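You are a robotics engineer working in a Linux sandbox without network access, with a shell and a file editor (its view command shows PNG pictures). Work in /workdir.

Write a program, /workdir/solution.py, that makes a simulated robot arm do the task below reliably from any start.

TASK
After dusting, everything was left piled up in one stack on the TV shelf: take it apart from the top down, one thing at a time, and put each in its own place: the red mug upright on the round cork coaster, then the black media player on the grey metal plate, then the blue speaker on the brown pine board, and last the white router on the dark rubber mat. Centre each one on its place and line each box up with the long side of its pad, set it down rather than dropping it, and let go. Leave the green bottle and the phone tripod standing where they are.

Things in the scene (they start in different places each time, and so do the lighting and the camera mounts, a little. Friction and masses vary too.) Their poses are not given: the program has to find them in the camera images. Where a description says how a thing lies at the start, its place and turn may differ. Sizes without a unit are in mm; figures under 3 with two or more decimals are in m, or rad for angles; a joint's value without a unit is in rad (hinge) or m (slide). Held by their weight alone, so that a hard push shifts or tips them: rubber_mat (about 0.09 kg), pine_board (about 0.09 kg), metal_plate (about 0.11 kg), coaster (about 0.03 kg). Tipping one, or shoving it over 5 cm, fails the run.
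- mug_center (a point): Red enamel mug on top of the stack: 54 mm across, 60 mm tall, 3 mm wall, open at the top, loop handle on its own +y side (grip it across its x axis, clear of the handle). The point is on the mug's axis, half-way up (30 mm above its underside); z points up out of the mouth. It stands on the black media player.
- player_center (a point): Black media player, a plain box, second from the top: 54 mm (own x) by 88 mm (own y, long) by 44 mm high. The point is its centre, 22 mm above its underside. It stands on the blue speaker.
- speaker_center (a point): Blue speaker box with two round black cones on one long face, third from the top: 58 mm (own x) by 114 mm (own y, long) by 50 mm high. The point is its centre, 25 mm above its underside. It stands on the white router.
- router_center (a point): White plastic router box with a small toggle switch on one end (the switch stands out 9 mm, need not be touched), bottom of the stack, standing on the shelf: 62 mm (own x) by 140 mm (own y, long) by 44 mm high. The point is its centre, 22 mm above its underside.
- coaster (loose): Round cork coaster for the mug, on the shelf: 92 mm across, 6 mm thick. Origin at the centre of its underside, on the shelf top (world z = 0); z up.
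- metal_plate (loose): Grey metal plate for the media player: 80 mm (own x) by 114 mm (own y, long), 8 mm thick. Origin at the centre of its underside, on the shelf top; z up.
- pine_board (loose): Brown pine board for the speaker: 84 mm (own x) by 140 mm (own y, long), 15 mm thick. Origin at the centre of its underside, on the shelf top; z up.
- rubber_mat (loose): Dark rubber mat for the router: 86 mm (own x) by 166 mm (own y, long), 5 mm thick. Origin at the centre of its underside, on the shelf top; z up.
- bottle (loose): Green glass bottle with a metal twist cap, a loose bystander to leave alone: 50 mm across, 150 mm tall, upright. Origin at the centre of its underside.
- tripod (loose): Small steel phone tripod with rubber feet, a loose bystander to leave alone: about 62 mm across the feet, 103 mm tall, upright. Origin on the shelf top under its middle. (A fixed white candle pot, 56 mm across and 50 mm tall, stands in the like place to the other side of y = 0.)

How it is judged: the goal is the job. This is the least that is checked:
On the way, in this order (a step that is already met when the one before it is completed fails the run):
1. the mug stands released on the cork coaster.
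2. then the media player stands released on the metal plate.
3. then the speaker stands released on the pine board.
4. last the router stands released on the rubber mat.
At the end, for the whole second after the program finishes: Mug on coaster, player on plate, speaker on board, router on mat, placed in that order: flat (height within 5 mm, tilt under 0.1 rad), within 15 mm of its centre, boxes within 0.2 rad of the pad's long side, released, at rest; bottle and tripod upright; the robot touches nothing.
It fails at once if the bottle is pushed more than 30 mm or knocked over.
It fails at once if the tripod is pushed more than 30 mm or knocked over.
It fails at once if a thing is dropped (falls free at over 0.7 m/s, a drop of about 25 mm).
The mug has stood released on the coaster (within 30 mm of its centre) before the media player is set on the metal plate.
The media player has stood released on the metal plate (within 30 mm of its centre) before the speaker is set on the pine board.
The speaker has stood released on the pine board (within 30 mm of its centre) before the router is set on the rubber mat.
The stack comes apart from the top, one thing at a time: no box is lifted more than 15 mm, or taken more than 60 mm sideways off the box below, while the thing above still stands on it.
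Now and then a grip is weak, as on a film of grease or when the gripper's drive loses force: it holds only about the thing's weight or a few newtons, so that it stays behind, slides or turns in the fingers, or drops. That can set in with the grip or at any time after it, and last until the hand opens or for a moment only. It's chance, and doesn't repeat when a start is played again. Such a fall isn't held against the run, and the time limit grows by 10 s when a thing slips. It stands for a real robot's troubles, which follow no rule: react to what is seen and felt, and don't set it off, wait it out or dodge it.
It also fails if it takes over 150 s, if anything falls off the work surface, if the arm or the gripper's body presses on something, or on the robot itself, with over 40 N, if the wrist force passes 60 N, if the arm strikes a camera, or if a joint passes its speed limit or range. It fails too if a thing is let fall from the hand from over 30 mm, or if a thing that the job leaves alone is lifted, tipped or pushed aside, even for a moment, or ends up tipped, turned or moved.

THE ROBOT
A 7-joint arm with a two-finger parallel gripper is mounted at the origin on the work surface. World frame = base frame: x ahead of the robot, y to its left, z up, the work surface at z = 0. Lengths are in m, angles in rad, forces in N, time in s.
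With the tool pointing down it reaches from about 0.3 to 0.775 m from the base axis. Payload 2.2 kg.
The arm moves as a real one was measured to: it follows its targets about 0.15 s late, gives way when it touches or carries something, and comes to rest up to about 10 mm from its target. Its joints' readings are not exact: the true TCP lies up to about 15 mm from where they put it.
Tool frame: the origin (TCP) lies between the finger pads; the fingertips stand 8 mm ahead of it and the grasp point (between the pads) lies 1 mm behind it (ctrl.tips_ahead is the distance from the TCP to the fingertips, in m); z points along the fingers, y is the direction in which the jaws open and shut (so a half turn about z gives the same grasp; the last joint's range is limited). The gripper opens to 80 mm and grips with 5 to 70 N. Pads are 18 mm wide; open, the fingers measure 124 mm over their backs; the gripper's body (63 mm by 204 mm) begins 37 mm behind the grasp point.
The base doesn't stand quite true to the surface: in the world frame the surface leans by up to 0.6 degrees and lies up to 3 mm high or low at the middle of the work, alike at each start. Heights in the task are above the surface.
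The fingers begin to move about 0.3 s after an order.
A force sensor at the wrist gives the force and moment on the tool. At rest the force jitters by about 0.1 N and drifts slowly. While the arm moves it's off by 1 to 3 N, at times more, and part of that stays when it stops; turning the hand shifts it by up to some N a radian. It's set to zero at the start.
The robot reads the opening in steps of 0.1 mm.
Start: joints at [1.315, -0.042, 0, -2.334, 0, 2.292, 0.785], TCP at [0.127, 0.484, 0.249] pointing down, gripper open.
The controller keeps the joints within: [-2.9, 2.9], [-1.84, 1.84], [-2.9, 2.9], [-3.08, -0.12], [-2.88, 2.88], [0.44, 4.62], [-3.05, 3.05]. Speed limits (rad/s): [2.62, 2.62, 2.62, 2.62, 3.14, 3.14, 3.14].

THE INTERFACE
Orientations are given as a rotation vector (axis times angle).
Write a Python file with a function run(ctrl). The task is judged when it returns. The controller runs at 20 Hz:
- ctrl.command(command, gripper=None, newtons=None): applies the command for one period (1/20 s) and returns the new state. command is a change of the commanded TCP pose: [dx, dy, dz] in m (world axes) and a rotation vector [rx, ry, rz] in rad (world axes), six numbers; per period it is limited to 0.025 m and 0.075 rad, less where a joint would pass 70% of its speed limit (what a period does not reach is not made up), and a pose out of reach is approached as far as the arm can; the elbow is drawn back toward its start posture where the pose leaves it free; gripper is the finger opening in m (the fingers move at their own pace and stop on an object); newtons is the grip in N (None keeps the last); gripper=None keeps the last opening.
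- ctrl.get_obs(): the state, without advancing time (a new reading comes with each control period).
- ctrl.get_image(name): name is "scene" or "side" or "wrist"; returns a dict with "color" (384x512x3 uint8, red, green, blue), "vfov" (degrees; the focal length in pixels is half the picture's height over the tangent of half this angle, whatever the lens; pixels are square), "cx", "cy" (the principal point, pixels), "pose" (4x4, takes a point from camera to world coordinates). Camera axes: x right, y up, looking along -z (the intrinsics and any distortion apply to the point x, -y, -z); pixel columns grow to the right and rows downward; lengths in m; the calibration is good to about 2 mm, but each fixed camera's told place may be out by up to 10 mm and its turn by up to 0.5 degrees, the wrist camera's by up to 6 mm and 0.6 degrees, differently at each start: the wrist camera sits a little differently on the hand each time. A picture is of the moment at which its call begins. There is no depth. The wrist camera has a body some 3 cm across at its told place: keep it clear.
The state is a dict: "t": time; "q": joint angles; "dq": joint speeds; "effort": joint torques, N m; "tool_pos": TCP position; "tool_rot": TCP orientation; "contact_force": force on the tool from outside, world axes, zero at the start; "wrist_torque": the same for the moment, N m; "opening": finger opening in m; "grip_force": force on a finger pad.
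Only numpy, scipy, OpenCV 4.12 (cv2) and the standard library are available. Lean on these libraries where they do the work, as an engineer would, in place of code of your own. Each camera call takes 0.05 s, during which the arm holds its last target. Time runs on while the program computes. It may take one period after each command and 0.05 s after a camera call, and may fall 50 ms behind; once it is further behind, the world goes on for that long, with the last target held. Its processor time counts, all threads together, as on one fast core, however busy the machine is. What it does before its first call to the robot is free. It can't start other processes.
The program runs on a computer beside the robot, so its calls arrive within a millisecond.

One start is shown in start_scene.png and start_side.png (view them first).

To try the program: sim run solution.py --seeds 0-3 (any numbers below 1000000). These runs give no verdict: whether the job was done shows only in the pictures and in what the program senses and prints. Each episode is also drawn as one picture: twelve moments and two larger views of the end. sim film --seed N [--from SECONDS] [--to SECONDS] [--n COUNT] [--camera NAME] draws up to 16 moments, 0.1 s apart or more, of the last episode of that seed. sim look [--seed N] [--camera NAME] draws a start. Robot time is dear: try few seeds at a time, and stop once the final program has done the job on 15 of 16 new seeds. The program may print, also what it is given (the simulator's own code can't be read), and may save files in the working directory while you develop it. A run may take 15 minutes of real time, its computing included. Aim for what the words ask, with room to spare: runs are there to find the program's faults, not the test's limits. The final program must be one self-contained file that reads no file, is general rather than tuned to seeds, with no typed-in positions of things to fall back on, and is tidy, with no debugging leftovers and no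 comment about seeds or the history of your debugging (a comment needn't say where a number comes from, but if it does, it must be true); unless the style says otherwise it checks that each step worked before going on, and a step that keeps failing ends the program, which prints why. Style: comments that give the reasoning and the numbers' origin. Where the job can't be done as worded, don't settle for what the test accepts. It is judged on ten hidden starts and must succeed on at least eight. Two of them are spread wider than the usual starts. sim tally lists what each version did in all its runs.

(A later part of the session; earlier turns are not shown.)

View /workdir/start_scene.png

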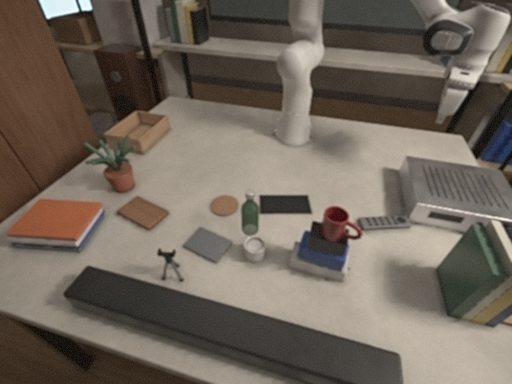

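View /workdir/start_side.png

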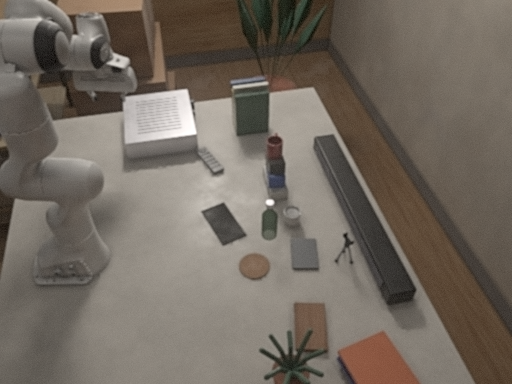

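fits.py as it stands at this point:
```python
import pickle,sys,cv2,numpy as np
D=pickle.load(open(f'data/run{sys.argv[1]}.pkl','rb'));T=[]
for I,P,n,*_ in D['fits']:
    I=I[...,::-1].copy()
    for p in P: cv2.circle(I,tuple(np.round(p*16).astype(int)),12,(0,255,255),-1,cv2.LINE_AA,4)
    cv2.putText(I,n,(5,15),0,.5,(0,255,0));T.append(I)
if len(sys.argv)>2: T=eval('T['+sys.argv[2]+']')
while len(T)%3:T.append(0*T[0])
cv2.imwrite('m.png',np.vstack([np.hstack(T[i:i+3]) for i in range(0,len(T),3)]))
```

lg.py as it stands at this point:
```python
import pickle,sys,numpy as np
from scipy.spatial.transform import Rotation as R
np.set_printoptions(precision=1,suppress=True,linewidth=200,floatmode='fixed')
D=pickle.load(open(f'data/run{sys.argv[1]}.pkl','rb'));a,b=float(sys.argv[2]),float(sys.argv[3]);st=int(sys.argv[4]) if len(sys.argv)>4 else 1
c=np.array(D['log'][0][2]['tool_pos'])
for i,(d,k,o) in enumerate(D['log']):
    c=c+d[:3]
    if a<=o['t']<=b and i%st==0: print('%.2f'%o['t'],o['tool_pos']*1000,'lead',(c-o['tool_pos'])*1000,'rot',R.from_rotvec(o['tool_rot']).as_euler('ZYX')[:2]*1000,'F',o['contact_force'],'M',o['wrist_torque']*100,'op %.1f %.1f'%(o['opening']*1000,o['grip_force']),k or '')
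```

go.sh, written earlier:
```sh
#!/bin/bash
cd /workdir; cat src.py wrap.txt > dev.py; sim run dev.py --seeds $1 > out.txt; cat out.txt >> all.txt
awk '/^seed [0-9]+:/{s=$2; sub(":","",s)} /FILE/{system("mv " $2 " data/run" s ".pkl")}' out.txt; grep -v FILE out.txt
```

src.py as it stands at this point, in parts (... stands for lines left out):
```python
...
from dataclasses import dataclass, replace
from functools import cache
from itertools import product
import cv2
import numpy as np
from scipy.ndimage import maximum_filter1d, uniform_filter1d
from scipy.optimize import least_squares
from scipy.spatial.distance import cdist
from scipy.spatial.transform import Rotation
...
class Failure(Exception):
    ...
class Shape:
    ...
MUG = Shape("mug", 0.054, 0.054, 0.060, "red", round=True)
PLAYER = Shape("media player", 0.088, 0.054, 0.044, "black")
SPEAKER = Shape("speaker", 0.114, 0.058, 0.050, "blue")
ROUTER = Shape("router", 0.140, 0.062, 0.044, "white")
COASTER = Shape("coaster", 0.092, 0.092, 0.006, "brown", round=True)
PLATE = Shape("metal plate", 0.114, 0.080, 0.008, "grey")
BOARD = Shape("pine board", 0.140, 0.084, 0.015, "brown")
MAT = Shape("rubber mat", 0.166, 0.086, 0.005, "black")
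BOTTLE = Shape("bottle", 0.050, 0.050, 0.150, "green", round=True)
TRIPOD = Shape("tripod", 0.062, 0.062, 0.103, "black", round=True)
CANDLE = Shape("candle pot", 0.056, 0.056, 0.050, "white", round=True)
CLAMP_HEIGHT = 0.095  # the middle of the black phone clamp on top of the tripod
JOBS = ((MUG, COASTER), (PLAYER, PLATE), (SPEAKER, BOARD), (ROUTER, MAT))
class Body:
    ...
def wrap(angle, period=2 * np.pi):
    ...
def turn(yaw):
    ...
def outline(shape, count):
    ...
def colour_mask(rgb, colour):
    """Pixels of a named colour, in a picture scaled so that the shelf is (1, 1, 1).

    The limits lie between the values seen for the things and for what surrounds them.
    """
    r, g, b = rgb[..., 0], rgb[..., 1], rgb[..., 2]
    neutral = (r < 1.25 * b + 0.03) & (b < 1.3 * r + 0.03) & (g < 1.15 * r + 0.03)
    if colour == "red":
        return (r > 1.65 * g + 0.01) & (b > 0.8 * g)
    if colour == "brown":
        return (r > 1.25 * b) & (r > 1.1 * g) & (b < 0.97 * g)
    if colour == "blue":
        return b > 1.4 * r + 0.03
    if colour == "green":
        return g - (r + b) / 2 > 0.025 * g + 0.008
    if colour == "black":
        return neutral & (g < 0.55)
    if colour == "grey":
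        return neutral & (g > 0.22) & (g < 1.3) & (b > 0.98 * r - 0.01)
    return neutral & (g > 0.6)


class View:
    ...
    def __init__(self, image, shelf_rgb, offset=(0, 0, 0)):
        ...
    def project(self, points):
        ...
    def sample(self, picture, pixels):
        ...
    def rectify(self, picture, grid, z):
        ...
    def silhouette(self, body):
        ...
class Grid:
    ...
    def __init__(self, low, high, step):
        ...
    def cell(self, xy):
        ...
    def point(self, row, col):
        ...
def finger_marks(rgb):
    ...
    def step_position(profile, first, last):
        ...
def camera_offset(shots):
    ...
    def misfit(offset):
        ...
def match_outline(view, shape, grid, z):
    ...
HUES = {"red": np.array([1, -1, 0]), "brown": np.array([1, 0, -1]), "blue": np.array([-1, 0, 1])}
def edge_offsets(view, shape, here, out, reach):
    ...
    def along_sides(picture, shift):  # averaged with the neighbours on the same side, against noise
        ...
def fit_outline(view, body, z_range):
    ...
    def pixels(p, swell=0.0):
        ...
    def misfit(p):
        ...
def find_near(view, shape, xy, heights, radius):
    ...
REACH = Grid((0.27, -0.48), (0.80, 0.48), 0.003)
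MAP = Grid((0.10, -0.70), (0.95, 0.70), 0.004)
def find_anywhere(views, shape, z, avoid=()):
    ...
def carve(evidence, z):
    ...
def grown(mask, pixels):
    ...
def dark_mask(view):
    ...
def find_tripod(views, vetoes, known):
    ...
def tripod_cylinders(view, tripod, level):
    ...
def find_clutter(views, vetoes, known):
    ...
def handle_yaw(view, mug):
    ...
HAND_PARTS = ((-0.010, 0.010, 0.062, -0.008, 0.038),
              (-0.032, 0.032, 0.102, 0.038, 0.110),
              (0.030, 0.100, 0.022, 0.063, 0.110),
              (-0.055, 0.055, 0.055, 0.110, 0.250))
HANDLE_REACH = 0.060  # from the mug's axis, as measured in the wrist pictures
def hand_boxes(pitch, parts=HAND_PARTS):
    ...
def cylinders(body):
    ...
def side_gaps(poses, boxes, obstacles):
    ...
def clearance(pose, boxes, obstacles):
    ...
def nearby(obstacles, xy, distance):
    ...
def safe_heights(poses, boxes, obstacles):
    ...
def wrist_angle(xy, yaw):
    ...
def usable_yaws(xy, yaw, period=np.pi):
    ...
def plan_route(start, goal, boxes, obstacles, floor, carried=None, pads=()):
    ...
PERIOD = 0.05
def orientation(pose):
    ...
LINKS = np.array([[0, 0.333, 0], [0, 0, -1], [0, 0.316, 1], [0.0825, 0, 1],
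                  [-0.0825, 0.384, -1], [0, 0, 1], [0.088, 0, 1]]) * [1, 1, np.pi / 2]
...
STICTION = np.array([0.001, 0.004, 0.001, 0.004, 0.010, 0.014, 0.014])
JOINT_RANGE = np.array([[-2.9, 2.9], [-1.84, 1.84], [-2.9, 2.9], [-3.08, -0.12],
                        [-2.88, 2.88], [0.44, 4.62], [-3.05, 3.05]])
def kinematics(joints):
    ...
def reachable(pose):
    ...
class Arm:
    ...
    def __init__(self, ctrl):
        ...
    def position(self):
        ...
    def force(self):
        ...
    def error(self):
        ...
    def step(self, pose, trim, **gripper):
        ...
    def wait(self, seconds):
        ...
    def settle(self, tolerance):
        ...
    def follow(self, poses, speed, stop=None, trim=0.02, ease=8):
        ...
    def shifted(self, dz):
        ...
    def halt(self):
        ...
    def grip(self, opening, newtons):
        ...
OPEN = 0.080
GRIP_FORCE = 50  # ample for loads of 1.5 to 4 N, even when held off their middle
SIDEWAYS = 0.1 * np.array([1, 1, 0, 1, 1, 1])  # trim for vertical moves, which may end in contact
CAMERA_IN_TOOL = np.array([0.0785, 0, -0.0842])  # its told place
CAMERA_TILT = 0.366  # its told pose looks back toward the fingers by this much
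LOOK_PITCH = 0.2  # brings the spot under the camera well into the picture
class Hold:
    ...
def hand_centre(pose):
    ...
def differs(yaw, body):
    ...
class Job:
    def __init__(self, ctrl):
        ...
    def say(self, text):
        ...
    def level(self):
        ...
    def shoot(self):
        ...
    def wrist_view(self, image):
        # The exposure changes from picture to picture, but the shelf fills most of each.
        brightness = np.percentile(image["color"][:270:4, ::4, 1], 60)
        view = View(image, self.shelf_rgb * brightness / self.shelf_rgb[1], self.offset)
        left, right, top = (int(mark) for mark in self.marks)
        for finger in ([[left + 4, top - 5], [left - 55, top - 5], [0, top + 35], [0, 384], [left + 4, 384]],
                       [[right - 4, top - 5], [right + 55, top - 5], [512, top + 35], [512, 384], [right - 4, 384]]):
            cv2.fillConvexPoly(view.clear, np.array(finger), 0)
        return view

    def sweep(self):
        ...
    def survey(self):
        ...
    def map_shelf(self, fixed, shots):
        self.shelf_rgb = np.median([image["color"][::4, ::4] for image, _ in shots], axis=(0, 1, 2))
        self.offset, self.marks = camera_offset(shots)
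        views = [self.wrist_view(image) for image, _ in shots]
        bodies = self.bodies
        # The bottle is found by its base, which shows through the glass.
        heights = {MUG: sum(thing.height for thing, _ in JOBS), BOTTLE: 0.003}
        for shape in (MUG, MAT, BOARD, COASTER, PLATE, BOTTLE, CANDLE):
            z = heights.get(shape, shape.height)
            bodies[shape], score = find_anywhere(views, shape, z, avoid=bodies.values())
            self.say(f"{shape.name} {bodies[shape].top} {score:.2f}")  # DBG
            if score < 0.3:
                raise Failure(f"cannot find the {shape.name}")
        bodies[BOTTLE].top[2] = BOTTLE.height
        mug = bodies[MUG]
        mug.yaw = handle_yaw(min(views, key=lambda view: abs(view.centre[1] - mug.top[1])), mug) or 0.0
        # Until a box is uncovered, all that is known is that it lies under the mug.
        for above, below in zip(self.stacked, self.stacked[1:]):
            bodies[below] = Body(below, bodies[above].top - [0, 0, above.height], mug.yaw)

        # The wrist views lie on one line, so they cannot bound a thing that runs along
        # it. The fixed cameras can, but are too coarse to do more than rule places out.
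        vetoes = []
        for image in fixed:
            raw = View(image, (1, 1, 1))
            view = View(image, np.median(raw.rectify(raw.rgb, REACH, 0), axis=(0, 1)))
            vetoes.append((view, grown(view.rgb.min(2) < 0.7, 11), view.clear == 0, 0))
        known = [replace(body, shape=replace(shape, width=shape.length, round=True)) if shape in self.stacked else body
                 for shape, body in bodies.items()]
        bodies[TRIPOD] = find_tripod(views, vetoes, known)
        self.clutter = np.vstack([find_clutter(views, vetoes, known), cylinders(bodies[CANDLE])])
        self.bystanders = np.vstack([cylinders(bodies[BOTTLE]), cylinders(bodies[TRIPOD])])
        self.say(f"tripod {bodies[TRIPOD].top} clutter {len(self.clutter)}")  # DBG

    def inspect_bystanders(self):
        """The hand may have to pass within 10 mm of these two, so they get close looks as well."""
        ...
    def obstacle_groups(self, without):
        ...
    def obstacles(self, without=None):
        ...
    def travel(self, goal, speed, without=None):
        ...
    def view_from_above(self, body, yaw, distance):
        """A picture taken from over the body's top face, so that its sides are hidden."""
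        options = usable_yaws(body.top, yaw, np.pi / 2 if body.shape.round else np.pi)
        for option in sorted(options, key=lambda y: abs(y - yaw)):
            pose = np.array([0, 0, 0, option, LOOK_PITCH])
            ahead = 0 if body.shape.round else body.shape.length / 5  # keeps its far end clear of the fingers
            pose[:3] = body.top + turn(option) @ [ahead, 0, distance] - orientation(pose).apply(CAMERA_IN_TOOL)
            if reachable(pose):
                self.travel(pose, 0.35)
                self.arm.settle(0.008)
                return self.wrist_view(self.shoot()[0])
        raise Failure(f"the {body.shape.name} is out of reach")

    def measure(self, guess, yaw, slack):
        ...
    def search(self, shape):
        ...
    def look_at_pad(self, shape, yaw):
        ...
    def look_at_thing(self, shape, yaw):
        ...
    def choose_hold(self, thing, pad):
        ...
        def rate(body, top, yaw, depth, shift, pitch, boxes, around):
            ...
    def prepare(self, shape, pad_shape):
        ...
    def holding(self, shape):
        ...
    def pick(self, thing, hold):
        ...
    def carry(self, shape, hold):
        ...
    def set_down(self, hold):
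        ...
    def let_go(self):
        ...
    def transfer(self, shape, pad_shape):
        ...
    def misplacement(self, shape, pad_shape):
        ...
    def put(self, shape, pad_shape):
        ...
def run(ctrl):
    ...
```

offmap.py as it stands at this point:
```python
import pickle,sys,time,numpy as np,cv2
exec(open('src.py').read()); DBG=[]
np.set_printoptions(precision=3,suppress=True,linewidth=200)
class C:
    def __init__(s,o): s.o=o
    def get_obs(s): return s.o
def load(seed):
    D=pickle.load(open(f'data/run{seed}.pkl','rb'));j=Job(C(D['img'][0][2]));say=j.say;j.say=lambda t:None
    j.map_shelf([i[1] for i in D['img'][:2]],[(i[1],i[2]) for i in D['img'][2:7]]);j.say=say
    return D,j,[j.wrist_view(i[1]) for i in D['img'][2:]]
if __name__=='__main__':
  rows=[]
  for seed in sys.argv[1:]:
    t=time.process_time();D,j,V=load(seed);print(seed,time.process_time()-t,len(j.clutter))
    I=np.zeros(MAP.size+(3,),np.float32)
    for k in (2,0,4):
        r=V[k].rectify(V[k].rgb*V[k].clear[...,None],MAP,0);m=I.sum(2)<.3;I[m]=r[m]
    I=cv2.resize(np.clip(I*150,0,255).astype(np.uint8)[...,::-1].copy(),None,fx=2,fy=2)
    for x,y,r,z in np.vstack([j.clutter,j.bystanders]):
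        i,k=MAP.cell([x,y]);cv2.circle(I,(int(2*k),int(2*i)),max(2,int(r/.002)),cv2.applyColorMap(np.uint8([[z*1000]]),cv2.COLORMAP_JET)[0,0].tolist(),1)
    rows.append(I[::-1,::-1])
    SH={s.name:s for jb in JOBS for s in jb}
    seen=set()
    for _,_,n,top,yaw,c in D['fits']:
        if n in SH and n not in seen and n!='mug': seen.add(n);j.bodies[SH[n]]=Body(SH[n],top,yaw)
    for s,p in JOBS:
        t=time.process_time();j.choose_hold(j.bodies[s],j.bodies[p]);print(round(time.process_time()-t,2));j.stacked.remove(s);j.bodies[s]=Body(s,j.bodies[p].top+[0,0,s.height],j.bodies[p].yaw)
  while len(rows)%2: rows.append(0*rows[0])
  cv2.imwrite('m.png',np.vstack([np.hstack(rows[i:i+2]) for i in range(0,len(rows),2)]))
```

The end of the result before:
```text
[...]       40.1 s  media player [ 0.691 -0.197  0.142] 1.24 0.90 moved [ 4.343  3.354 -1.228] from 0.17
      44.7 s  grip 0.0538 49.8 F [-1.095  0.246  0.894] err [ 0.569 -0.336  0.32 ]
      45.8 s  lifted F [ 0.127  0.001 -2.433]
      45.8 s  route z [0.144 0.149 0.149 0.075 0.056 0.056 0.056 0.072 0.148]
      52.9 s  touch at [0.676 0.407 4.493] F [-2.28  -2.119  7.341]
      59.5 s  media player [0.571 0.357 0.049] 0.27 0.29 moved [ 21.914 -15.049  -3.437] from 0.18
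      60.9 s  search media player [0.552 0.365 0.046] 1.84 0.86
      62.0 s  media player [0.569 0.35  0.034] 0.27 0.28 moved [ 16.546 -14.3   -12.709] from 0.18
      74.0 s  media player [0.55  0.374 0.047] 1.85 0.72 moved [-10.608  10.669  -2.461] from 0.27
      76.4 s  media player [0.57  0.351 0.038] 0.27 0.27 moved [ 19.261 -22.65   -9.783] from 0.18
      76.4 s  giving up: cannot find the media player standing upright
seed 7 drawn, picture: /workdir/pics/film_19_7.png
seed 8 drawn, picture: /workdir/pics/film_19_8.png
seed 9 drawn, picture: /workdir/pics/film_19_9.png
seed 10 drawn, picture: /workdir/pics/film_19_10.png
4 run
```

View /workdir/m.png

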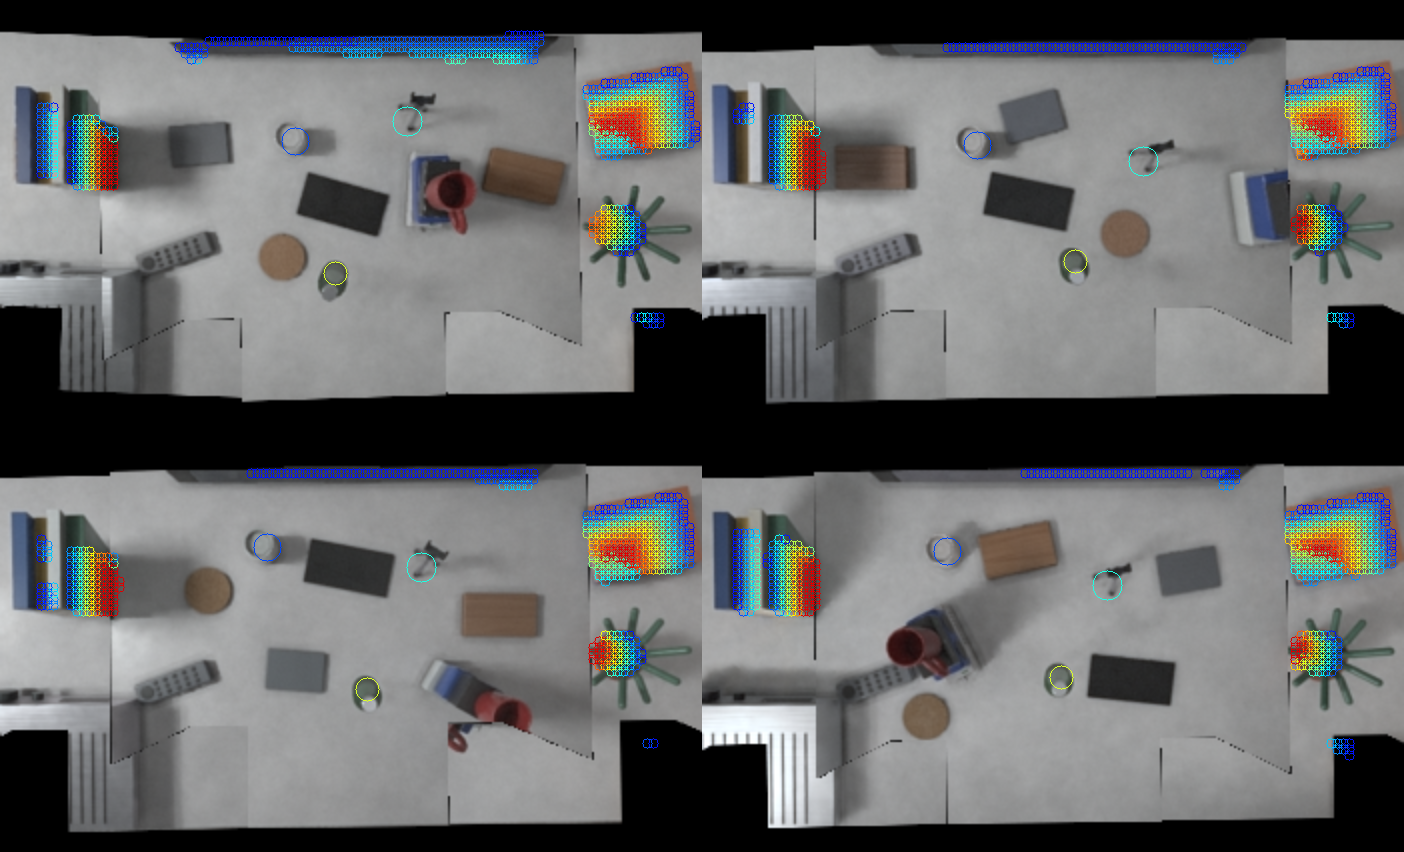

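```bash
cd /workdir; grep -A8 '^seed 9' out.txt; grep -A1 -e ' 5[0-9]\.. s' -e ' 40\.. s' out.txt | tail -12; python3 fits.py 10 '5:14'; python3 - <<'E'
import pickle,cv2,numpy as np
D=pickle.load(open('/workdir/data/run9.pkl','rb'));I=[i[1]['color'][...,::-1] for i in D['img'][1:7]]
cv2.imwrite('/workdir/m2.png',np.vstack([np.hstack(I[:3]),np.hstack(I[3:])]))
E
```

View /workdir/m.png

View /workdir/m2.png

```text
seed 9: ran (8.44 s, 0.19 s of it while the program computed)
  peaks (forces smoothed over 0.04 s; joint_speed as a share of its limit): {'wrist_N': 2.35, 'joint_speed': 0.3}
  printed:
       6.9 s  mug [0.399 0.195 0.198] 0.23
       6.9 s  giving up: cannot find the mug
    FILE data/r_207086550.pkl
seed 10: ran (77.85 s, 1.85 s of it while the program computed)
  peaks (forces smoothed over 0.04 s; joint_speed as a share of its limit): {'wrist_N': 3.87, 'joint_speed': 0.52}
  printed:
--
seed 9 drawn, picture: /workdir/pics/film_19_9.png
seed 10 drawn, picture: /workdir/pics/film_19_10.png
4 run
      56.0 s     hold [0.574 0.251 0.067 1.638 0.   ] [0.68  0.034 0.043 1.424 0.   ] [-0.     0.057  0.029 -0.026] room 91 cost 0.1
      56.0 s     hold [0.574 0.251 0.067 1.638 0.   ] [0.68  0.034 0.043 1.424 0.   ] [-0.     0.057  0.029 -0.026] room 91 cost 0.1
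      60.0 s  grip 0.0579 49.7 F [-0.707 -0.139  1.696] err [-0.079 -0.31   0.944]
--
      40.1 s  media player [ 0.691 -0.197  0.142] 1.24 0.90 moved [ 4.343  3.354 -1.228] from 0.17
      40.1 s     hold [ 0.691 -0.197  0.118 -1.906  0.   ] [ 0.549  0.372  0.029 -1.302  0.   ] [-0.     0.044  0.027 -0.02 ] room 20 cost 0.2
      40.1 s     hold [ 0.691 -0.197  0.118 -1.906  0.   ] [ 0.549  0.372  0.029 -1.302  0.   ] [-0.     0.044  0.027 -0.02 ] room 20 cost 0.2
      44.7 s  grip 0.0538 49.8 F [-1.095  0.246  0.894] err [ 0.569 -0.336  0.32 ]
--
      52.9 s  touch at [0.676 0.407 4.493] F [-2.28  -2.119  7.341]
      59.5 s  media player [0.571 0.357 0.049] 0.27 0.29 moved [ 21.914 -15.049  -3.437] from 0.18
      60.9 s  search media player [0.552 0.365 0.046] 1.84 0.86
```

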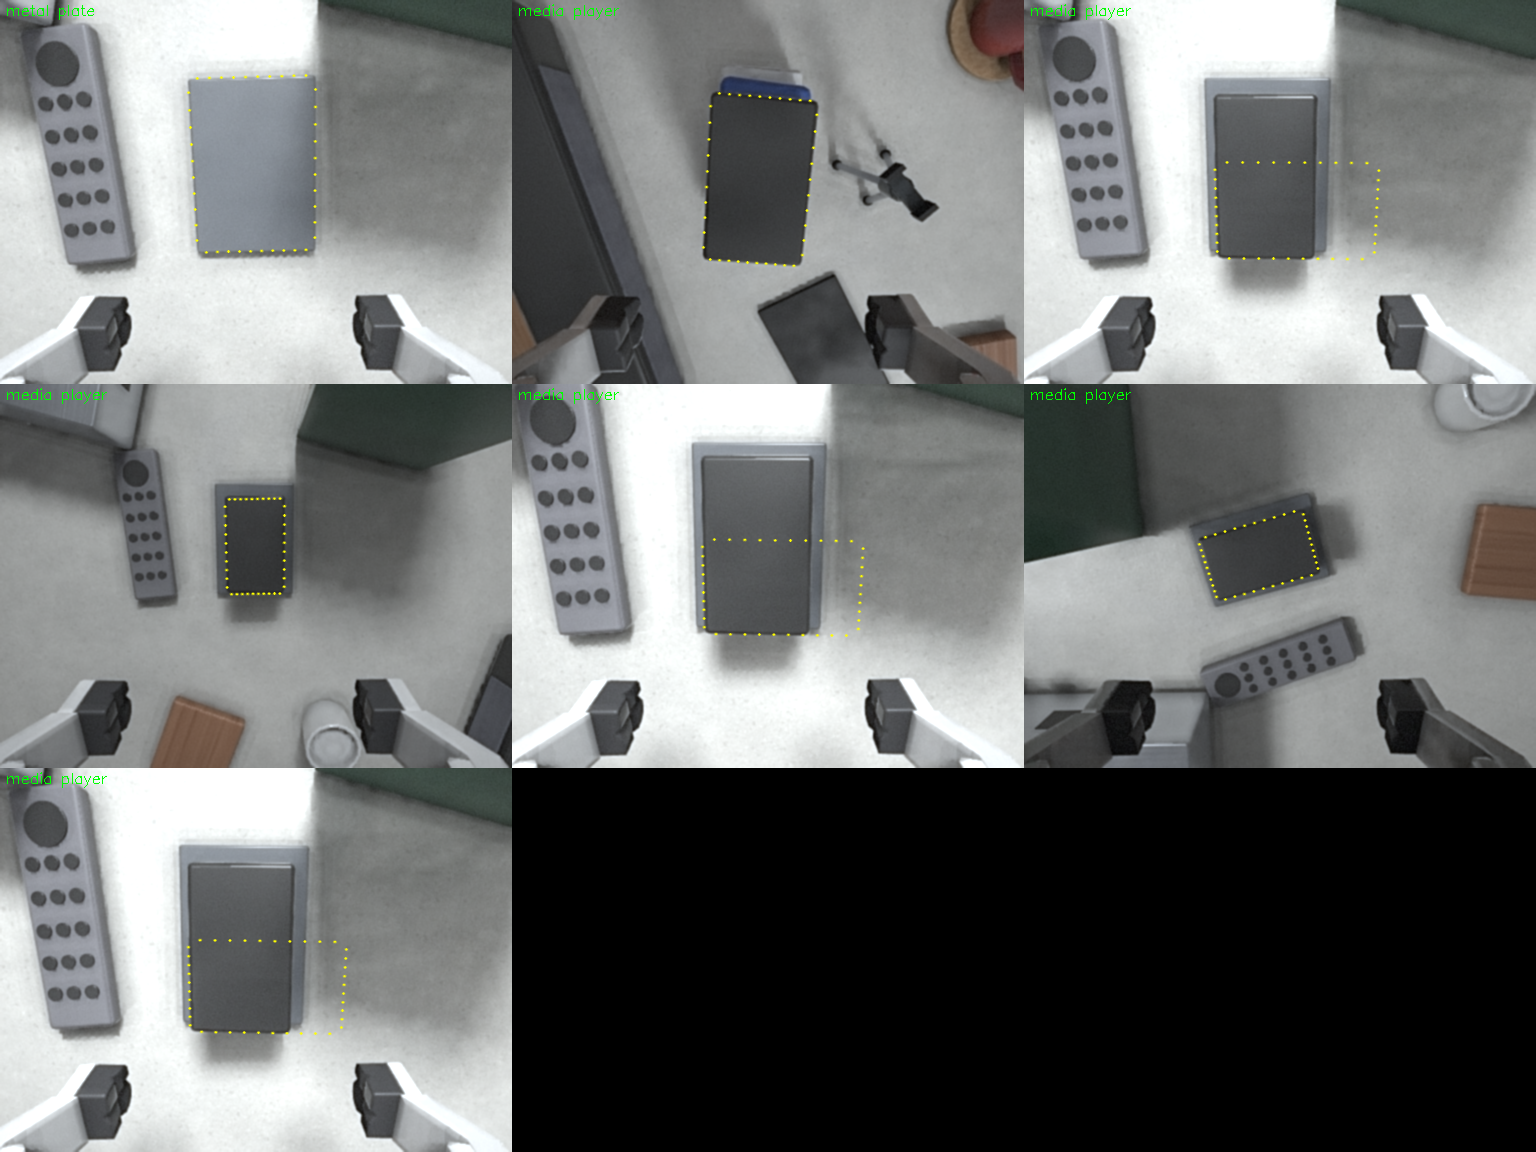

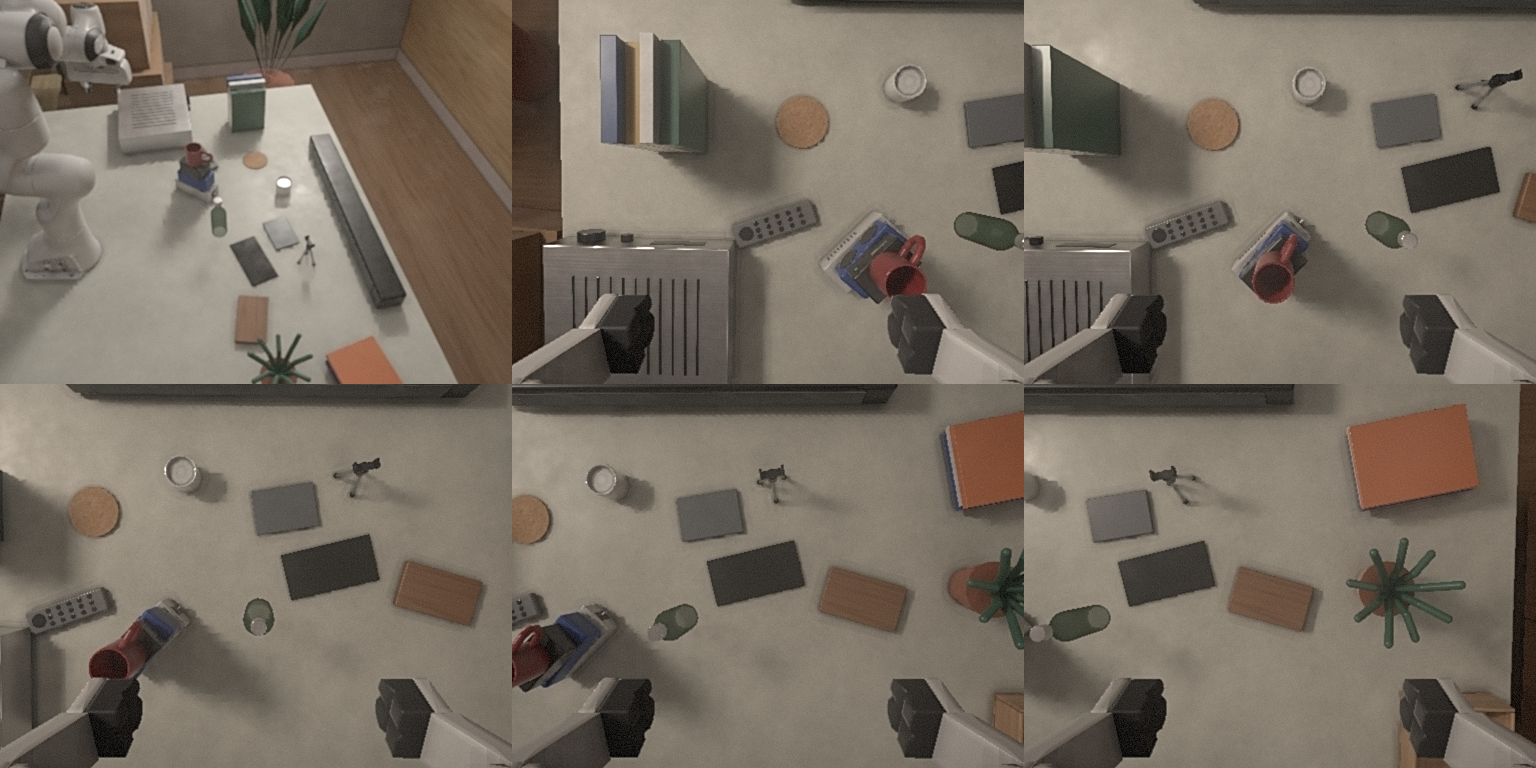

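```bash
cd /workdir; python3 - <<'E'
s=open('src.py').read()
def rep(a,b):
    global s
    assert s.count(a)==1,a
    s=s.replace(a,b)
rep('return (r > 1.65 * g + 0.01) & (b > 0.8 * g)','return (r > 1.25 * g + 0.01) & (g - b < 0.25 * (r - g))')
rep('return neutral & (g < 0.55)','return neutral & (g < 0.62)')
rep('return neutral & (g > 0.6)','return neutral & (g > 0.5)')
rep('''but the shelf fills most of each.
        brightness = np.percentile(image["color"][:270:4, ::4, 1], 60)''','''but lit shelf fills a good part of each.
        brightness = np.percentile(image["color"][:270:4, ::4, 1], 78)''')
i=s.index("        options = usable_yaws(body.top, yaw, np.pi / 2");j=s.index("            if reachable(pose):\n                self.travel")
s=s[:i]+'''        for option in yaw + np.array([0, 0.35, -0.35, 0.7, -0.7, np.pi, -np.pi]):
            pose = np.array([0, 0, 0, option, LOOK_PITCH])
            # Standing a little toward a box's near end keeps its far end clear of the fingers.
            ahead = 0 if body.shape.round else body.shape.length / 5 * np.cos(option - body.yaw)
            pose[:3] = body.top + turn(body.yaw) @ [ahead, 0, distance] - orientation(pose).apply(CAMERA_IN_TOOL)
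'''+s[j:]
open('src.py','w').write(s)
E
cat > col.py <<'E'
import sys
from offmap import *
SH={s.name:s for j in JOBS for s in j};C={}
for seed in sys.argv[1:]:
    D,j,V=load(seed);print(seed,end=' ')
    for s in (MUG,MAT,BOARD,COASTER,PLATE,BOTTLE,CANDLE):
        z={MUG:.198,BOTTLE:.003}.get(s,s.height);b,sc=find_anywhere(V[:5],s,z,[j.bodies[MAT]] if s is PLATE else [])
        b2,sc2=find_anywhere(V[:5],s,z,[b]+[x for k,x in j.bodies.items() if k in (MUG,MAT,BOARD,COASTER) and k is not s])
        print('%s %.2f/%.2f'%(s.name.split()[-1],sc,sc2),end=' ')
    print()
    for _,_,n,top,yaw,c in D['fits']:
        if n not in SH: continue
        v=min(V,key=lambda v:np.linalg.norm(v.centre-c));p,nr=outline(SH[n],40)
        x=v.sample(v.rgb,v.project((p-nr*(.002 if n=='mug' else .005))@turn(yaw).T+top)[None])[0]
        C.setdefault(n,[]).append(np.c_[x[:,1],x[:,0]/x[:,1],x[:,2]/x[:,1],colour_mask(x,SH[n].colour)])
for n,x in C.items():
    m=np.array([np.median(k,0) for k in x]);print(n,'g r/g b/g',m.min(0)[:3],m.max(0)[:3],'worst mask',np.sort([k[:,3].mean() for k in x])[:4])
E
python3 col.py 2 3 4 5 6 7 8 9 10
```

```text
2 mug 0.96/0.29 mat 1.00/0.64 board 0.89/0.41 coaster 0.99/0.36 plate 0.96/0.64 bottle 0.93/0.49 pot 0.90/0.71 
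3 mug 0.95/0.17 mat 1.00/0.70 board 0.84/0.37 coaster 0.97/0.36 plate 0.93/0.67 bottle 0.95/0.49 pot 0.90/0.77 
4 mug 0.87/0.26 mat 1.00/0.57 board 0.94/0.40 coaster 0.93/0.38 plate 0.98/0.60 bottle 0.94/0.49 pot 0.87/0.76 
5 mug 0.98/0.15 mat 1.00/0.61 board 0.94/0.39 coaster 0.94/0.41 plate 0.96/0.58 bottle 0.95/0.33 pot 0.84/0.75 
6 mug 0.96/0.40 mat 1.00/0.62 board 0.93/0.37 coaster 1.00/0.35 plate 0.98/0.65 bottle 0.94/0.53 pot 0.89/0.82 
7 mug 0.97/0.38 mat 1.00/0.65 board 0.97/0.40 coaster 0.98/0.43 plate 0.96/0.63 bottle 0.95/0.52 pot 0.89/0.81 
8 mug 0.98/0.27 mat 1.00/0.62 board 0.87/0.39 coaster 0.99/0.38 plate 0.95/0.65 bottle 0.95/0.52 pot 0.90/0.78 
9 mug 0.70/0.46 mat 1.00/0.58 board 0.85/0.37 coaster 0.78/0.37 plate 0.96/0.63 bottle 0.92/0.53 pot 0.89/0.79 
10 mug 0.99/0.46 mat 1.00/0.45 board 0.98/0.40 coaster 0.93/0.38 plate 0.92/0.66 bottle 0.95/0.49 pot 0.92/0.82 
coaster g r/g b/g [0.545 1.188 0.789] [0.724 1.24  0.842] worst mask [1. 1. 1. 1.]
mug g r/g b/g [0.179 1.659 0.988] [0.441 2.345 1.035] worst mask [1. 1. 1. 1.]
metal plate g r/g b/g [0.445 0.95  1.029] [0.645 0.979 1.071] worst mask [1. 1. 1. 1.]
media player g r/g b/g [0.287 0.976 0.996] [0.395 1.    1.036] worst mask [0.825 0.85  0.85  1.   ]
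pine board g r/g b/g [0.341 1.24  0.785] [0.586 1.294 0.851] worst mask [1. 1. 1. 1.]
speaker g r/g b/g [0.42  0.749 1.546] [0.521 0.81  1.762] worst mask [1. 1. 1. 1.]
rubber mat g r/g b/g [0.239 0.979 0.996] [0.296 1.001 1.034] worst mask [1. 1. 1. 1.]
router g r/g b/g [0.96  0.972 0.993] [1.032 1.002 1.021] worst mask [0.95 0.95 0.95 0.95]
```

```bash
cd /workdir; sed -i 's/return (r > 1.25 \* g + 0.01) & (g - b/return (r > 1.35 * g + 0.01) \& (g - b/' src.py; python3 - <<'E'
import sys; sys.path.insert(0,'/workdir')
from offmap import *
for seed in range(2,11):
    D,j,V=load(seed)
    av=[j.bodies[s] for s in (MUG,MAT,BOARD,COASTER,PLATE,BOTTLE)]
    b,sc=find_anywhere(V[:5],CANDLE,.05,av);b2,sc2=find_anywhere(V[:5],CANDLE,.05,av+[b])
    m,s1=find_anywhere(V[:5],MUG,.198);m2,s2=find_anywhere(V[:5],MUG,.198,[m])
    print(seed,b.top,round(sc,2),b2.top,round(sc2,2),'tripod',j.bodies[TRIPOD].top[:2],'mug',m.top,round(s1,2),m2.top,round(s2,2))
E
python3 lg.py 8 78 80.2
```

```text
2 [0.669 0.111 0.05 ] 0.9 [0.645 0.024 0.05 ] 0.71 tripod [ 0.709 -0.11 ] mug [ 0.555 -0.141  0.198] 0.95 [ 0.507 -0.18   0.198] 0.24
3 [0.66  0.153 0.05 ] 0.9 [0.462 0.306 0.05 ] 0.77 tripod [ 0.629 -0.177] mug [ 0.531 -0.384  0.198] 0.94 [ 0.474 -0.405  0.198] 0.14
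4 [0.708 0.168 0.05 ] 0.87 [0.444 0.312 0.05 ] 0.76 tripod [ 0.666 -0.141] mug [ 0.408 -0.216  0.198] 0.87 [ 0.441 -0.165  0.198] 0.23
5 [ 0.765 -0.237  0.05 ] 0.84 [ 0.717 -0.276  0.05 ] 0.75 tripod [0.634 0.148] mug [0.654 0.264 0.198] 0.98 [0.687 0.213 0.198] 0.12
6 [0.693 0.207 0.05 ] 0.89 [0.468 0.291 0.05 ] 0.81 tripod [ 0.633 -0.107] mug [0.519 0.201 0.198] 0.96 [0.498 0.144 0.198] 0.34
7 [0.687 0.135 0.05 ] 0.89 [0.453 0.291 0.05 ] 0.81 tripod [ 0.698 -0.192] mug [0.54  0.21  0.198] 0.97 [0.537 0.15  0.198] 0.31
8 [0.72  0.165 0.05 ] 0.9 [0.462 0.285 0.05 ] 0.78 tripod [ 0.64 -0.17] mug [0.573 0.24  0.198] 0.98 [0.57  0.3   0.198] 0.26
9 [0.69  0.138 0.05 ] 0.89 [0.663 0.084 0.05 ] 0.73 tripod [ 0.676 -0.15 ] mug [0.402 0.198 0.198] 0.57 [0.414 0.138 0.198] 0.4
10 [0.681 0.189 0.05 ] 0.92 [0.456 0.291 0.05 ] 0.82 tripod [ 0.598 -0.157] mug [ 0.696 -0.207  0.198] 0.99 [ 0.684 -0.147  0.198] 0.45
78.03 [460.7 149.1  53.3] lead [  1.5 -10.4   2.4] rot [1499.6    7.1] F [ 0.6 -0.3 -3.9] M [-3.1 -1.2  0.5] op 61.8 49.7 
78.08 [460.6 149.0  53.4] lead [  1.1 -10.5   1.0] rot [1499.3    6.9] F [ 0.6 -0.5 -3.8] M [-3.5 -0.9  1.0] op 61.8 49.7 
78.12 [460.5 148.9  53.5] lead [  0.3 -10.8  -1.7] rot [1499.2    6.8] F [ 0.7 -0.3 -3.4] M [-2.7 -2.5  1.6] op 61.8 49.7 
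78.17 [460.2 148.9  53.3] lead [  0.2 -11.0  -4.2] rot [1499.2    6.8] F [ 0.7 -0.0 -3.6] M [-1.6 -5.7  0.3] op 61.8 49.7 
78.22 [459.4 148.6  52.9] lead [  1.5 -10.6  -5.4] rot [1499.2    7.1] F [ 0.7 -0.4 -3.6] M [-0.5 -6.9  1.7] op 61.8 49.7 
78.28 [458.2 148.2  52.2] lead [ 3.6 -9.9 -6.5] rot [1499.2    7.4] F [ 0.2 -0.9 -3.7] M [-3.5 -1.1 -0.2] op 61.8 49.7 
78.33 [457.1 147.8  51.5] lead [ 6.0 -9.2 -7.6] rot [1499.3    7.3] F [-0.1 -0.8 -3.8] M [-4.1  1.2  0.3] op 61.8 49.7 
78.38 [456.5 147.6  51.0] lead [ 7.9 -8.5 -9.0] rot [1499.3    6.4] F [-0.0 -0.7 -3.9] M [-3.7  2.2  0.5] op 61.8 49.7 
78.42 [456.5 147.5  50.6] lead [  8.3  -8.4 -11.2] rot [1499.4    5.0] F [ 0.3 -0.4 -3.6] M [-4.4  2.1 -0.6] op 61.8 49.7 
78.47 [456.9 147.6  49.9] lead [  8.2  -8.4 -12.8] rot [1499.5    3.3] F [-0.4 -0.4 -2.8] M [-1.8 -3.2  1.5] op 61.8 49.7 
78.53 [457.1 147.6  48.6] lead [  8.3  -8.4 -13.4] rot [1499.5    1.8] F [-0.1  0.1 -2.8] M [-3.0 -4.5 -0.4] op 61.8 49.7 
78.58 [457.0 147.5  46.7] lead [  8.7  -8.2 -13.1] rot [1499.5    0.8] F [-0.0 -0.9 -3.6] M [-3.1 -2.9  0.9] op 61.8 49.7 
78.62 [456.7 147.4  44.4] lead [  9.3  -8.0 -11.9] rot [1499.7    0.2] F [ 0.6 -0.8 -3.6] M [-3.8 -1.9  0.4] op 61.8 49.7 
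78.67 [456.3 147.2  42.0] lead [  9.9  -7.7 -10.6] rot [1499.7   -0.2] F [ 0.5  0.0 -3.5] M [-4.8  2.0  0.4] op 61.8 49.7 
78.72 [456.1 147.2  39.9] lead [10.5 -7.5 -9.4] rot [1499.8   -0.4] F [ 0.3 -0.4 -4.0] M [-4.3  0.9  1.3] op 61.8 49.7 
78.78 [456.3 147.2  38.1] lead [10.7 -7.5 -8.6] rot [1499.8   -0.6] F [ 0.5  0.0 -3.7] M [-4.8  0.7  1.1] op 61.8 49.7 
78.83 [456.7 147.3  36.8] lead [10.6 -7.5 -8.3] rot [1499.8   -0.8] F [ 0.5 -0.2 -3.7] M [-4.4  1.8  0.9] op 61.8 49.7 
78.88 [457.3 147.5  35.8] lead [10.3 -7.6 -8.4] rot [1499.8   -1.0] F [ 0.4 -0.6 -3.6] M [-3.5 -0.7  1.3] op 61.8 49.7 
78.92 [457.9 147.7  35.1] lead [ 9.9 -7.7 -8.6] rot [1499.7   -1.2] F [ 0.7 -0.5 -2.9] M [-3.8 -2.3  0.9] op 61.8 49.7 
78.97 [458.4 147.9  34.4] lead [ 9.6 -7.8 -8.9] rot [1499.6   -1.3] F [ 0.7 -0.5 -3.2] M [-3.4 -0.6  0.7] op 61.8 49.7 
79.03 [458.9 148.1  33.7] lead [ 9.3 -7.9 -9.2] rot [1499.5   -1.3] F [ 0.6 -0.5 -3.4] M [-4.5 -2.3  0.4] op 61.8 49.7 
79.08 [459.1 148.1  32.9] lead [ 9.1 -8.0 -9.4] rot [1499.4   -1.3] F [ 0.3 -0.5 -2.6] M [-3.3 -1.9 -0.6] op 61.8 49.7 
79.12 [459.3 148.2  32.0] lead [ 9.1 -8.0 -9.5] rot [1499.4   -1.2] F [ 0.5 -0.5 -3.4] M [-4.3 -0.6  0.5] op 61.8 49.7 
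79.17 [459.4 148.2  31.0] lead [ 9.0 -8.1 -9.6] rot [1499.3   -1.0] F [ 0.2 -0.6 -3.2] M [-5.0 -1.3  0.3] op 61.8 49.7 
79.22 [459.4 148.2  30.0] lead [ 9.0 -8.1 -9.5] rot [1499.3   -0.9] F [-0.1 -0.7 -3.3] M [-4.1 -1.3 -0.3] op 61.8 49.7 
79.28 [459.5 148.2  28.9] lead [ 9.0 -8.1 -9.5] rot [1499.2   -0.8] F [ 0.3  0.1 -2.9] M [-3.6 -1.2  0.6] op 61.8 49.7 
79.33 [459.5 148.2  27.9] lead [ 9.0 -8.1 -9.4] rot [1499.2   -0.7] F [ 0.6 -0.5 -3.1] M [-4.2 -2.8  1.5] op 61.8 49.7 
79.38 [459.5 148.3  26.8] lead [ 9.0 -8.1 -9.4] rot [1499.2   -0.7] F [ 0.1 -0.3 -3.2] M [-3.6 -1.4  0.8] op 61.8 49.7 
79.42 [459.6 148.3  25.8] lead [ 9.0 -8.1 -9.3] rot [1499.1   -0.6] F [ 0.3 -0.8 -3.8] M [-4.9 -1.4  0.2] op 61.8 49.7 
79.47 [459.6 148.3  24.8] lead [ 9.0 -8.1 -9.3] rot [1499.1   -0.6] F [ 0.6 -0.3 -3.9] M [-4.4 -1.5  0.4] op 61.8 49.7 
79.53 [459.7 148.3  23.8] lead [ 8.9 -8.1 -9.3] rot [1499.1   -0.6] F [ 0.6  0.3 -3.4] M [-4.9 -1.4  1.0] op 61.8 49.7 
79.58 [459.7 148.3  22.8] lead [ 8.9 -8.1 -9.3] rot [1499.1   -0.6] F [ 0.9 -0.0 -3.3] M [-4.3 -2.4  0.4] op 61.8 49.7 
79.62 [459.8 148.3  21.9] lead [ 8.9 -8.1 -9.4] rot [1499.1   -0.6] F [-4.4 -1.1 16.5] M [ -8.1 182.2  10.0] op 61.8 49.4 
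79.67 [459.8 148.3  21.9] lead [ 8.8 -8.1 -9.4] rot [1499.4   -0.8] F [-4.0 -1.8  6.4] M [-26.1 126.5   4.8] op 61.8 49.5 {'gripper': 0.08, 'newtons': 50}
79.72 [459.8 148.3  21.9] lead [ 8.8 -8.1 -9.4] rot [1499.3   -0.9] F [-3.9 -1.8  6.8] M [-25.0 126.8   6.3] op 61.8 49.5 
79.78 [459.8 148.3  21.9] lead [ 8.8 -8.1 -9.4] rot [1499.3   -1.0] F [-3.8 -2.0  6.5] M [-26.4 124.8   5.6] op 61.8 49.5 
79.83 [459.8 148.3  21.9] lead [ 8.8 -8.1 -9.4] rot [1499.3   -1.1] F [-3.7 -2.0  6.5] M [-25.7 124.7   5.4] op 61.8 49.5 
79.88 [459.8 148.3  21.9] lead [ 8.8 -8.1 -9.4] rot [1499.3   -1.2] F [-3.7 -2.0  6.4] M [-25.3 121.7   5.7] op 61.8 49.5 
79.92 [459.8 148.3  21.9] lead [ 8.8 -8.1 -9.5] rot [1499.3   -1.3] F [-3.8 -1.9  6.2] M [-26.8 121.5   7.0] op 61.8 49.5 
79.97 [460.1 148.4  21.9] lead [ 8.6 -8.3 -9.5] rot [1499.3   -1.7] F [ 0.7 -0.0 -0.2] M [-2.3 -4.6  1.3] op 64.1 0.0 
80.03 [460.7 148.7  22.0] lead [ 8.0 -8.5 -9.6] rot [1499.4   -2.4] F [ 0.7 -0.1 -0.1] M [-2.9 -0.9  1.1] op 68.0 0.0 
80.08 [461.1 148.8  22.1] lead [ 7.6 -8.6 -9.6] rot [1499.4   -2.8] F [ 0.7 -0.1  0.2] M [-3.2 -1.8  0.1] op 72.7 0.0 
80.12 [461.3 148.9  22.1] lead [ 7.3 -8.7 -9.6] rot [1499.4   -3.0] F [ 0.4 -0.1 -0.0] M [-3.3  0.1  0.9] op 77.1 0.0 
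80.17 [461.4 148.9  22.1] lead [ 7.3 -8.7 -9.6] rot [1499.4   -3.1] F [ 0.4 -0.2  0.0] M [-2.9 -0.5  1.4] op 79.0 0.0
```

```bash
cd /workdir; python3 - <<'E'
s=open('src.py').read()
def rep(a,b):
    global s
    assert s.count(a)==1,a
    s=s.replace(a,b)
rep("r > 1.35 * g + 0.01","r > 1.28 * g + 0.01")
rep('''        self.clutter = np.vstack([find_clutter(views, vetoes, known), cylinders(bodies[CANDLE])])
''','''        self.clutter = np.vstack([find_clutter(views, vetoes, known), cylinders(bodies[CANDLE])])
        # White on white is a weak match, so a close runner-up for the candle pot is avoided too.
        rival, rival_score = find_anywhere(views, CANDLE, CANDLE.height, avoid=bodies.values())
        if rival_score > score - 0.05:
            self.clutter = np.vstack([self.clutter, cylinders(rival)])
''')
open('src.py','w').write(s)
E
cat > slips.py <<'E'
import pickle,sys,numpy as np
for seed in sys.argv[1:]:
    D=pickle.load(open(f'data/run{seed}.pkl','rb'));on=False;seg=[]
    for c,k,o in D['log']:
        if k.get('gripper')==0: on=True;seg=[]
        elif k.get('gripper') and on:
            on=False;a=np.array(seg[14:])
            if len(a): print(seed,'t %.1f-%.1f'%(a[0,0],a[-1,0]),'grip %.1f..%.1f'%(a[:,1].min(),a[:,1].max()),'open %.1f..%.1f'%(a[:,2].min(),a[:,2].max()),'<<<<' if a[:,1].min()<.85*a[:,1].max() or np.ptp(a[:,2])>.5 else '')
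        if on: seg.append((o['t'],o['grip_force'],o['opening']*1000))
E
python3 slips.py 2 3 4 5 6 7 8 10; ./go.sh 9,11-13 | grep -v -e ' hold ' -e '^ *[67]\.. s.*\]' -e route -e moved
```

```text
2 t 20.8-31.3 grip 39.8..39.8 open 52.4..52.4 
2 t 45.6-54.8 grip 39.9..39.9 open 53.8..53.8 
2 t 70.6-78.7 grip 39.9..39.9 open 57.8..57.8 
2 t 96.3-105.7 grip 39.9..39.9 open 61.8..61.8 
3 t 25.1-32.2 grip 49.7..49.8 open 52.3..52.3 
3 t 45.0-51.8 grip 49.8..49.8 open 53.8..53.8 
3 t 65.1-75.9 grip 49.8..49.9 open 57.8..57.8 
3 t 96.1-103.9 grip 49.9..49.9 open 61.8..61.8 
4 t 17.8-25.0 grip 39.8..39.9 open 52.3..52.3 
4 t 34.7-40.8 grip 39.8..39.9 open 53.9..53.9 
4 t 52.8-57.8 grip 39.7..39.8 open 57.9..57.9 
4 t 68.8-74.8 grip 39.8..39.8 open 61.9..61.9 
5 t 22.5-29.1 grip 50.0..50.0 open 52.3..52.3 
5 t 40.2-47.1 grip 50.0..50.0 open 53.8..53.8 
5 t 60.5-67.3 grip 50.0..50.0 open 57.7..57.7 
5 t 82.8-90.0 grip 49.4..49.5 open 62.0..62.0 
6 t 17.2-23.5 grip 39.9..39.9 open 54.0..54.0 
6 t 36.3-43.6 grip 39.9..39.9 open 53.8..53.8 
6 t 54.9-60.2 grip 39.9..39.9 open 57.8..57.8 
6 t 71.5-79.6 grip 39.9..40.0 open 61.8..61.8 
7 t 22.0-28.9 grip 49.7..49.8 open 52.3..52.3 
7 t 42.0-48.3 grip 49.9..49.9 open 53.8..53.8 
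7 t 59.4-65.4 grip 49.9..49.9 open 57.8..57.8 
7 t 76.6-83.7 grip 49.9..50.0 open 61.7..61.7 
8 t 21.1-28.1 grip 49.8..49.8 open 52.4..52.4 
8 t 40.7-48.8 grip 49.7..49.7 open 53.8..53.8 
8 t 60.0-65.1 grip 49.4..49.7 open 57.9..57.9 
8 t 74.9-79.6 grip 49.4..49.7 open 61.8..61.8 
10 t 22.6-28.0 grip 34.5..49.7 open 52.4..52.4 <<<<
10 t 44.7-52.9 grip 23.3..50.0 open 53.8..53.9 <<<<
seed 9: ran (90.07 s, 2.42 s of it while the program computed)
  peaks (forces smoothed over 0.04 s; joint_speed as a share of its limit): {'wrist_N': 8.08, 'joint_speed': 0.62}
  printed:
      12.6 s  tripod [ 0.676 -0.138  0.009  0.103  0.679 -0.15   0.033  0.035] [ 2.758 -0.045] bottle [0.44  0.009 0.089] 0.54 [  1.806  17.578 -60.851]
      20.8 s  grip 0.0523 50.0 F [-0.017 -0.059 -0.119] err [-1.515 -0.46  -0.99 ]
      21.9 s  lifted F [-0.051  0.031 -1.254]
      26.2 s  touch at [ 0.117  0.539 -0.97 ] F [-1.312 -0.671  3.606]
      29.3 s  the mug is on the coaster, 1.3 mm and 0.000 rad off
      39.7 s  grip 0.0538 49.9 F [-0.493 -0.131  1.133] err [-0.494  0.07  -0.27 ]
      40.8 s  lifted F [ 0.315  0.031 -2.946]
      45.5 s  touch at [0.761 0.159 0.429] F [-2.014  0.325  6.51 ]
      48.2 s  the media player is on the metal plate, 0.8 mm and 0.004 rad off
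      58.2 s  grip 0.0578 49.9 F [-0.607  0.128  1.201] err [-0.53  -0.143 -0.65 ]
      59.3 s  lifted F [ 0.358  0.287 -3.468]
      65.8 s  touch at [ 0.295 -0.119 -3.767] F [-0.61   0.682  4.338]
      68.9 s  the speaker is on the pine board, 1.4 mm and 0.005 rad off
      78.1 s  grip 0.0617 49.9 F [-0.382 -0.195  0.27 ] err [-0.308 -0.376 -0.778]
      79.2 s  lifted F [-0.469 -0.027 -2.729]
      85.9 s  touch at [ 0.359  0.082 -2.966] F [-1.425  0.341  4.299]
      88.6 s  done
seed 11: ran (83.28 s, 2.42 s of it while the program computed)
  peaks (forces smoothed over 0.04 s; joint_speed as a share of its limit): {'wrist_N': 6.66, 'joint_speed': 0.54}
  printed:
      12.4 s  tripod [0.687 0.108 0.009 0.103 0.681 0.096 0.033 0.035] [-1.379 10.518] bottle [ 0.438 -0.034  0.086] 0.67 [ -2.939  13.973 -63.686]
      23.2 s  grip 0.0523 49.9 F [-0.319  0.066  0.657] err [-0.358  0.111 -1.034]
      24.3 s  lifted F [ 0.11   0.212 -1.474]
      31.3 s  touch at [0.731 0.092 4.963] F [-3.752  0.275  9.607]
      34.1 s  the mug is on the coaster, 3.7 mm and 0.000 rad off
      42.0 s  grip 0.0538 49.9 F [-0.027  0.112 -0.027] err [-0.092  0.656 -1.199]
      43.1 s  lifted F [-0.203  0.133 -1.979]
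      47.4 s  touch at [ 0.417 -0.205  1.29 ] F [-2.03  -0.083  5.036]
      50.6 s  the media player is on the metal plate, 1.1 mm and 0.005 rad off
      58.0 s  grip 0.0578 49.9 F [-0.374  0.745  0.   ] err [-0.31   0.238 -0.373]
      59.1 s  lifted F [-0.114  0.084 -3.019]
      64.3 s  touch at [ 0.085  0.044 -2.868] F [-1.374 -0.686  4.15 ]
      66.9 s  the speaker is on the pine board, 1.7 mm and 0.011 rad off
      74.0 s  grip 0.0617 49.9 F [-0.386  0.07  -0.026] err [-0.328  0.098 -0.597]
      75.1 s  lifted F [-0.321  0.177 -2.691]
      79.2 s  touch at [ 0.346 -0.117 -0.879] F [-1.972  0.577  4.401]
      81.8 s  done
seed 12: ran (87.97 s, 2.12 s of it while the program computed)
  peaks (forces smoothed over 0.04 s; joint_speed as a share of its limit): {'wrist_N': 6.2, 'joint_speed': 0.38}
  printed:
      12.7 s  tripod [0.636 0.185 0.009 0.103 0.638 0.17  0.033 0.035] [ 1.564 -1.217] bottle [ 0.436 -0.024  0.086] 0.70 [ -1.567   9.195 -63.555]
      20.6 s  grip 0.0524 49.7 F [-0.044 -0.038 -0.081] err [-1.751 -0.072 -1.187]
      21.7 s  lifted F [-0.074 -0.079 -1.527]
      29.6 s  touch at [0.22  0.35  2.865] F [-2.343  0.205  6.568]
      33.0 s  the mug is on the coaster, 0.6 mm and 0.000 rad off
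      41.8 s  grip 0.0539 49.7 F [-0.461 -0.224  0.336] err [-0.938 -0.64  -0.819]
      42.9 s  lifted F [-0.124 -0.402 -2.558]
      48.3 s  touch at [ 0.543  0.774 -3.357] F [-2.689  0.509  8.033]
      51.0 s  the media player is on the metal plate, 1.8 mm and 0.011 rad off
      59.5 s  grip 0.0578 49.8 F [-0.509 -0.33   0.213] err [-0.6    0.212 -0.433]
      60.6 s  lifted F [ 0.116 -0.12  -3.704]
      67.7 s  touch at [ 0.79  -0.136 -1.243] F [-0.6    1.011  4.744]
      70.8 s  the speaker is on the pine board, 2.9 mm and 0.006 rad off
      78.6 s  grip 0.0618 49.8 F [-0.302 -0.039  0.027] err [-0.041 -0.033  0.02 ]
      79.7 s  lifted F [-0.082  0.087 -3.223]
      83.9 s  touch at [-0.034  0.026 -1.063] F [-2.923  0.561  4.593]
      86.5 s  done
seed 13: ran (90.54 s, 2.39 s of it while the program computed)
  peaks (forces smoothed over 0.04 s; joint_speed as a share of its limit): {'wrist_N': 5.25, 'joint_speed': 0.69}
  printed:
      12.6 s  tripod [ 0.69  -0.153  0.009  0.103  0.69  -0.139  0.033  0.035] [0.421 1.873] bottle [ 0.44  -0.02   0.088] 0.64 [ -4.39   12.501 -62.427]
      21.8 s  grip 0.0523 50.0 F [-0.428 -0.102  0.438] err [-1.39  -0.484  0.539]
      22.9 s  lifted F [-0.036  0.18  -1.78 ]
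      26.8 s  touch at [ 0.231 -0.006  0.893] F [-3.228 -1.903 10.66 ]
      29.5 s  the mug is on the coaster, 1.9 mm and 0.000 rad off
      39.9 s  grip 0.0538 50.0 F [-0.531 -0.208  0.122] err [-1.278  0.683 -1.35 ]
      41.0 s  lifted F [ 0.064 -0.014 -2.734]
      47.3 s  touch at [ 0.415 -0.054 -1.705] F [-1.314  0.945  4.197]
      50.3 s  the media player is on the metal plate, 1.7 mm and 0.006 rad off
      58.3 s  grip 0.0577 50.0 F [ 0.138 -0.151  0.701] err [-0.582  0.624 -1.775]
      59.4 s  lifted F [-0.124 -0.249 -4.711]
      64.6 s  touch at [1.462 0.128 5.951] F [-0.173 -0.359  4.599]
      67.4 s  the speaker is on the pine board, 2.7 mm and 0.004 rad off
      76.7 s  grip 0.0617 49.9 F [-0.37  -0.221  0.314] err [ 0.506  0.276 -0.21 ]
      77.8 s  lifted F [ 0.243  0.026 -3.387]
      86.0 s  touch at [ 0.172  0.019 -6.103] F [-1.742  0.091  4.782]
      89.1 s  done
seed 9 drawn, picture: /workdir/pics/film_23_9.png
seed 11 drawn, picture: /workdir/pics/film_23_11.png
seed 12 drawn, picture: /workdir/pics/film_23_12.png
seed 13 drawn, picture: /workdir/pics/film_23_13.png
4 run
```

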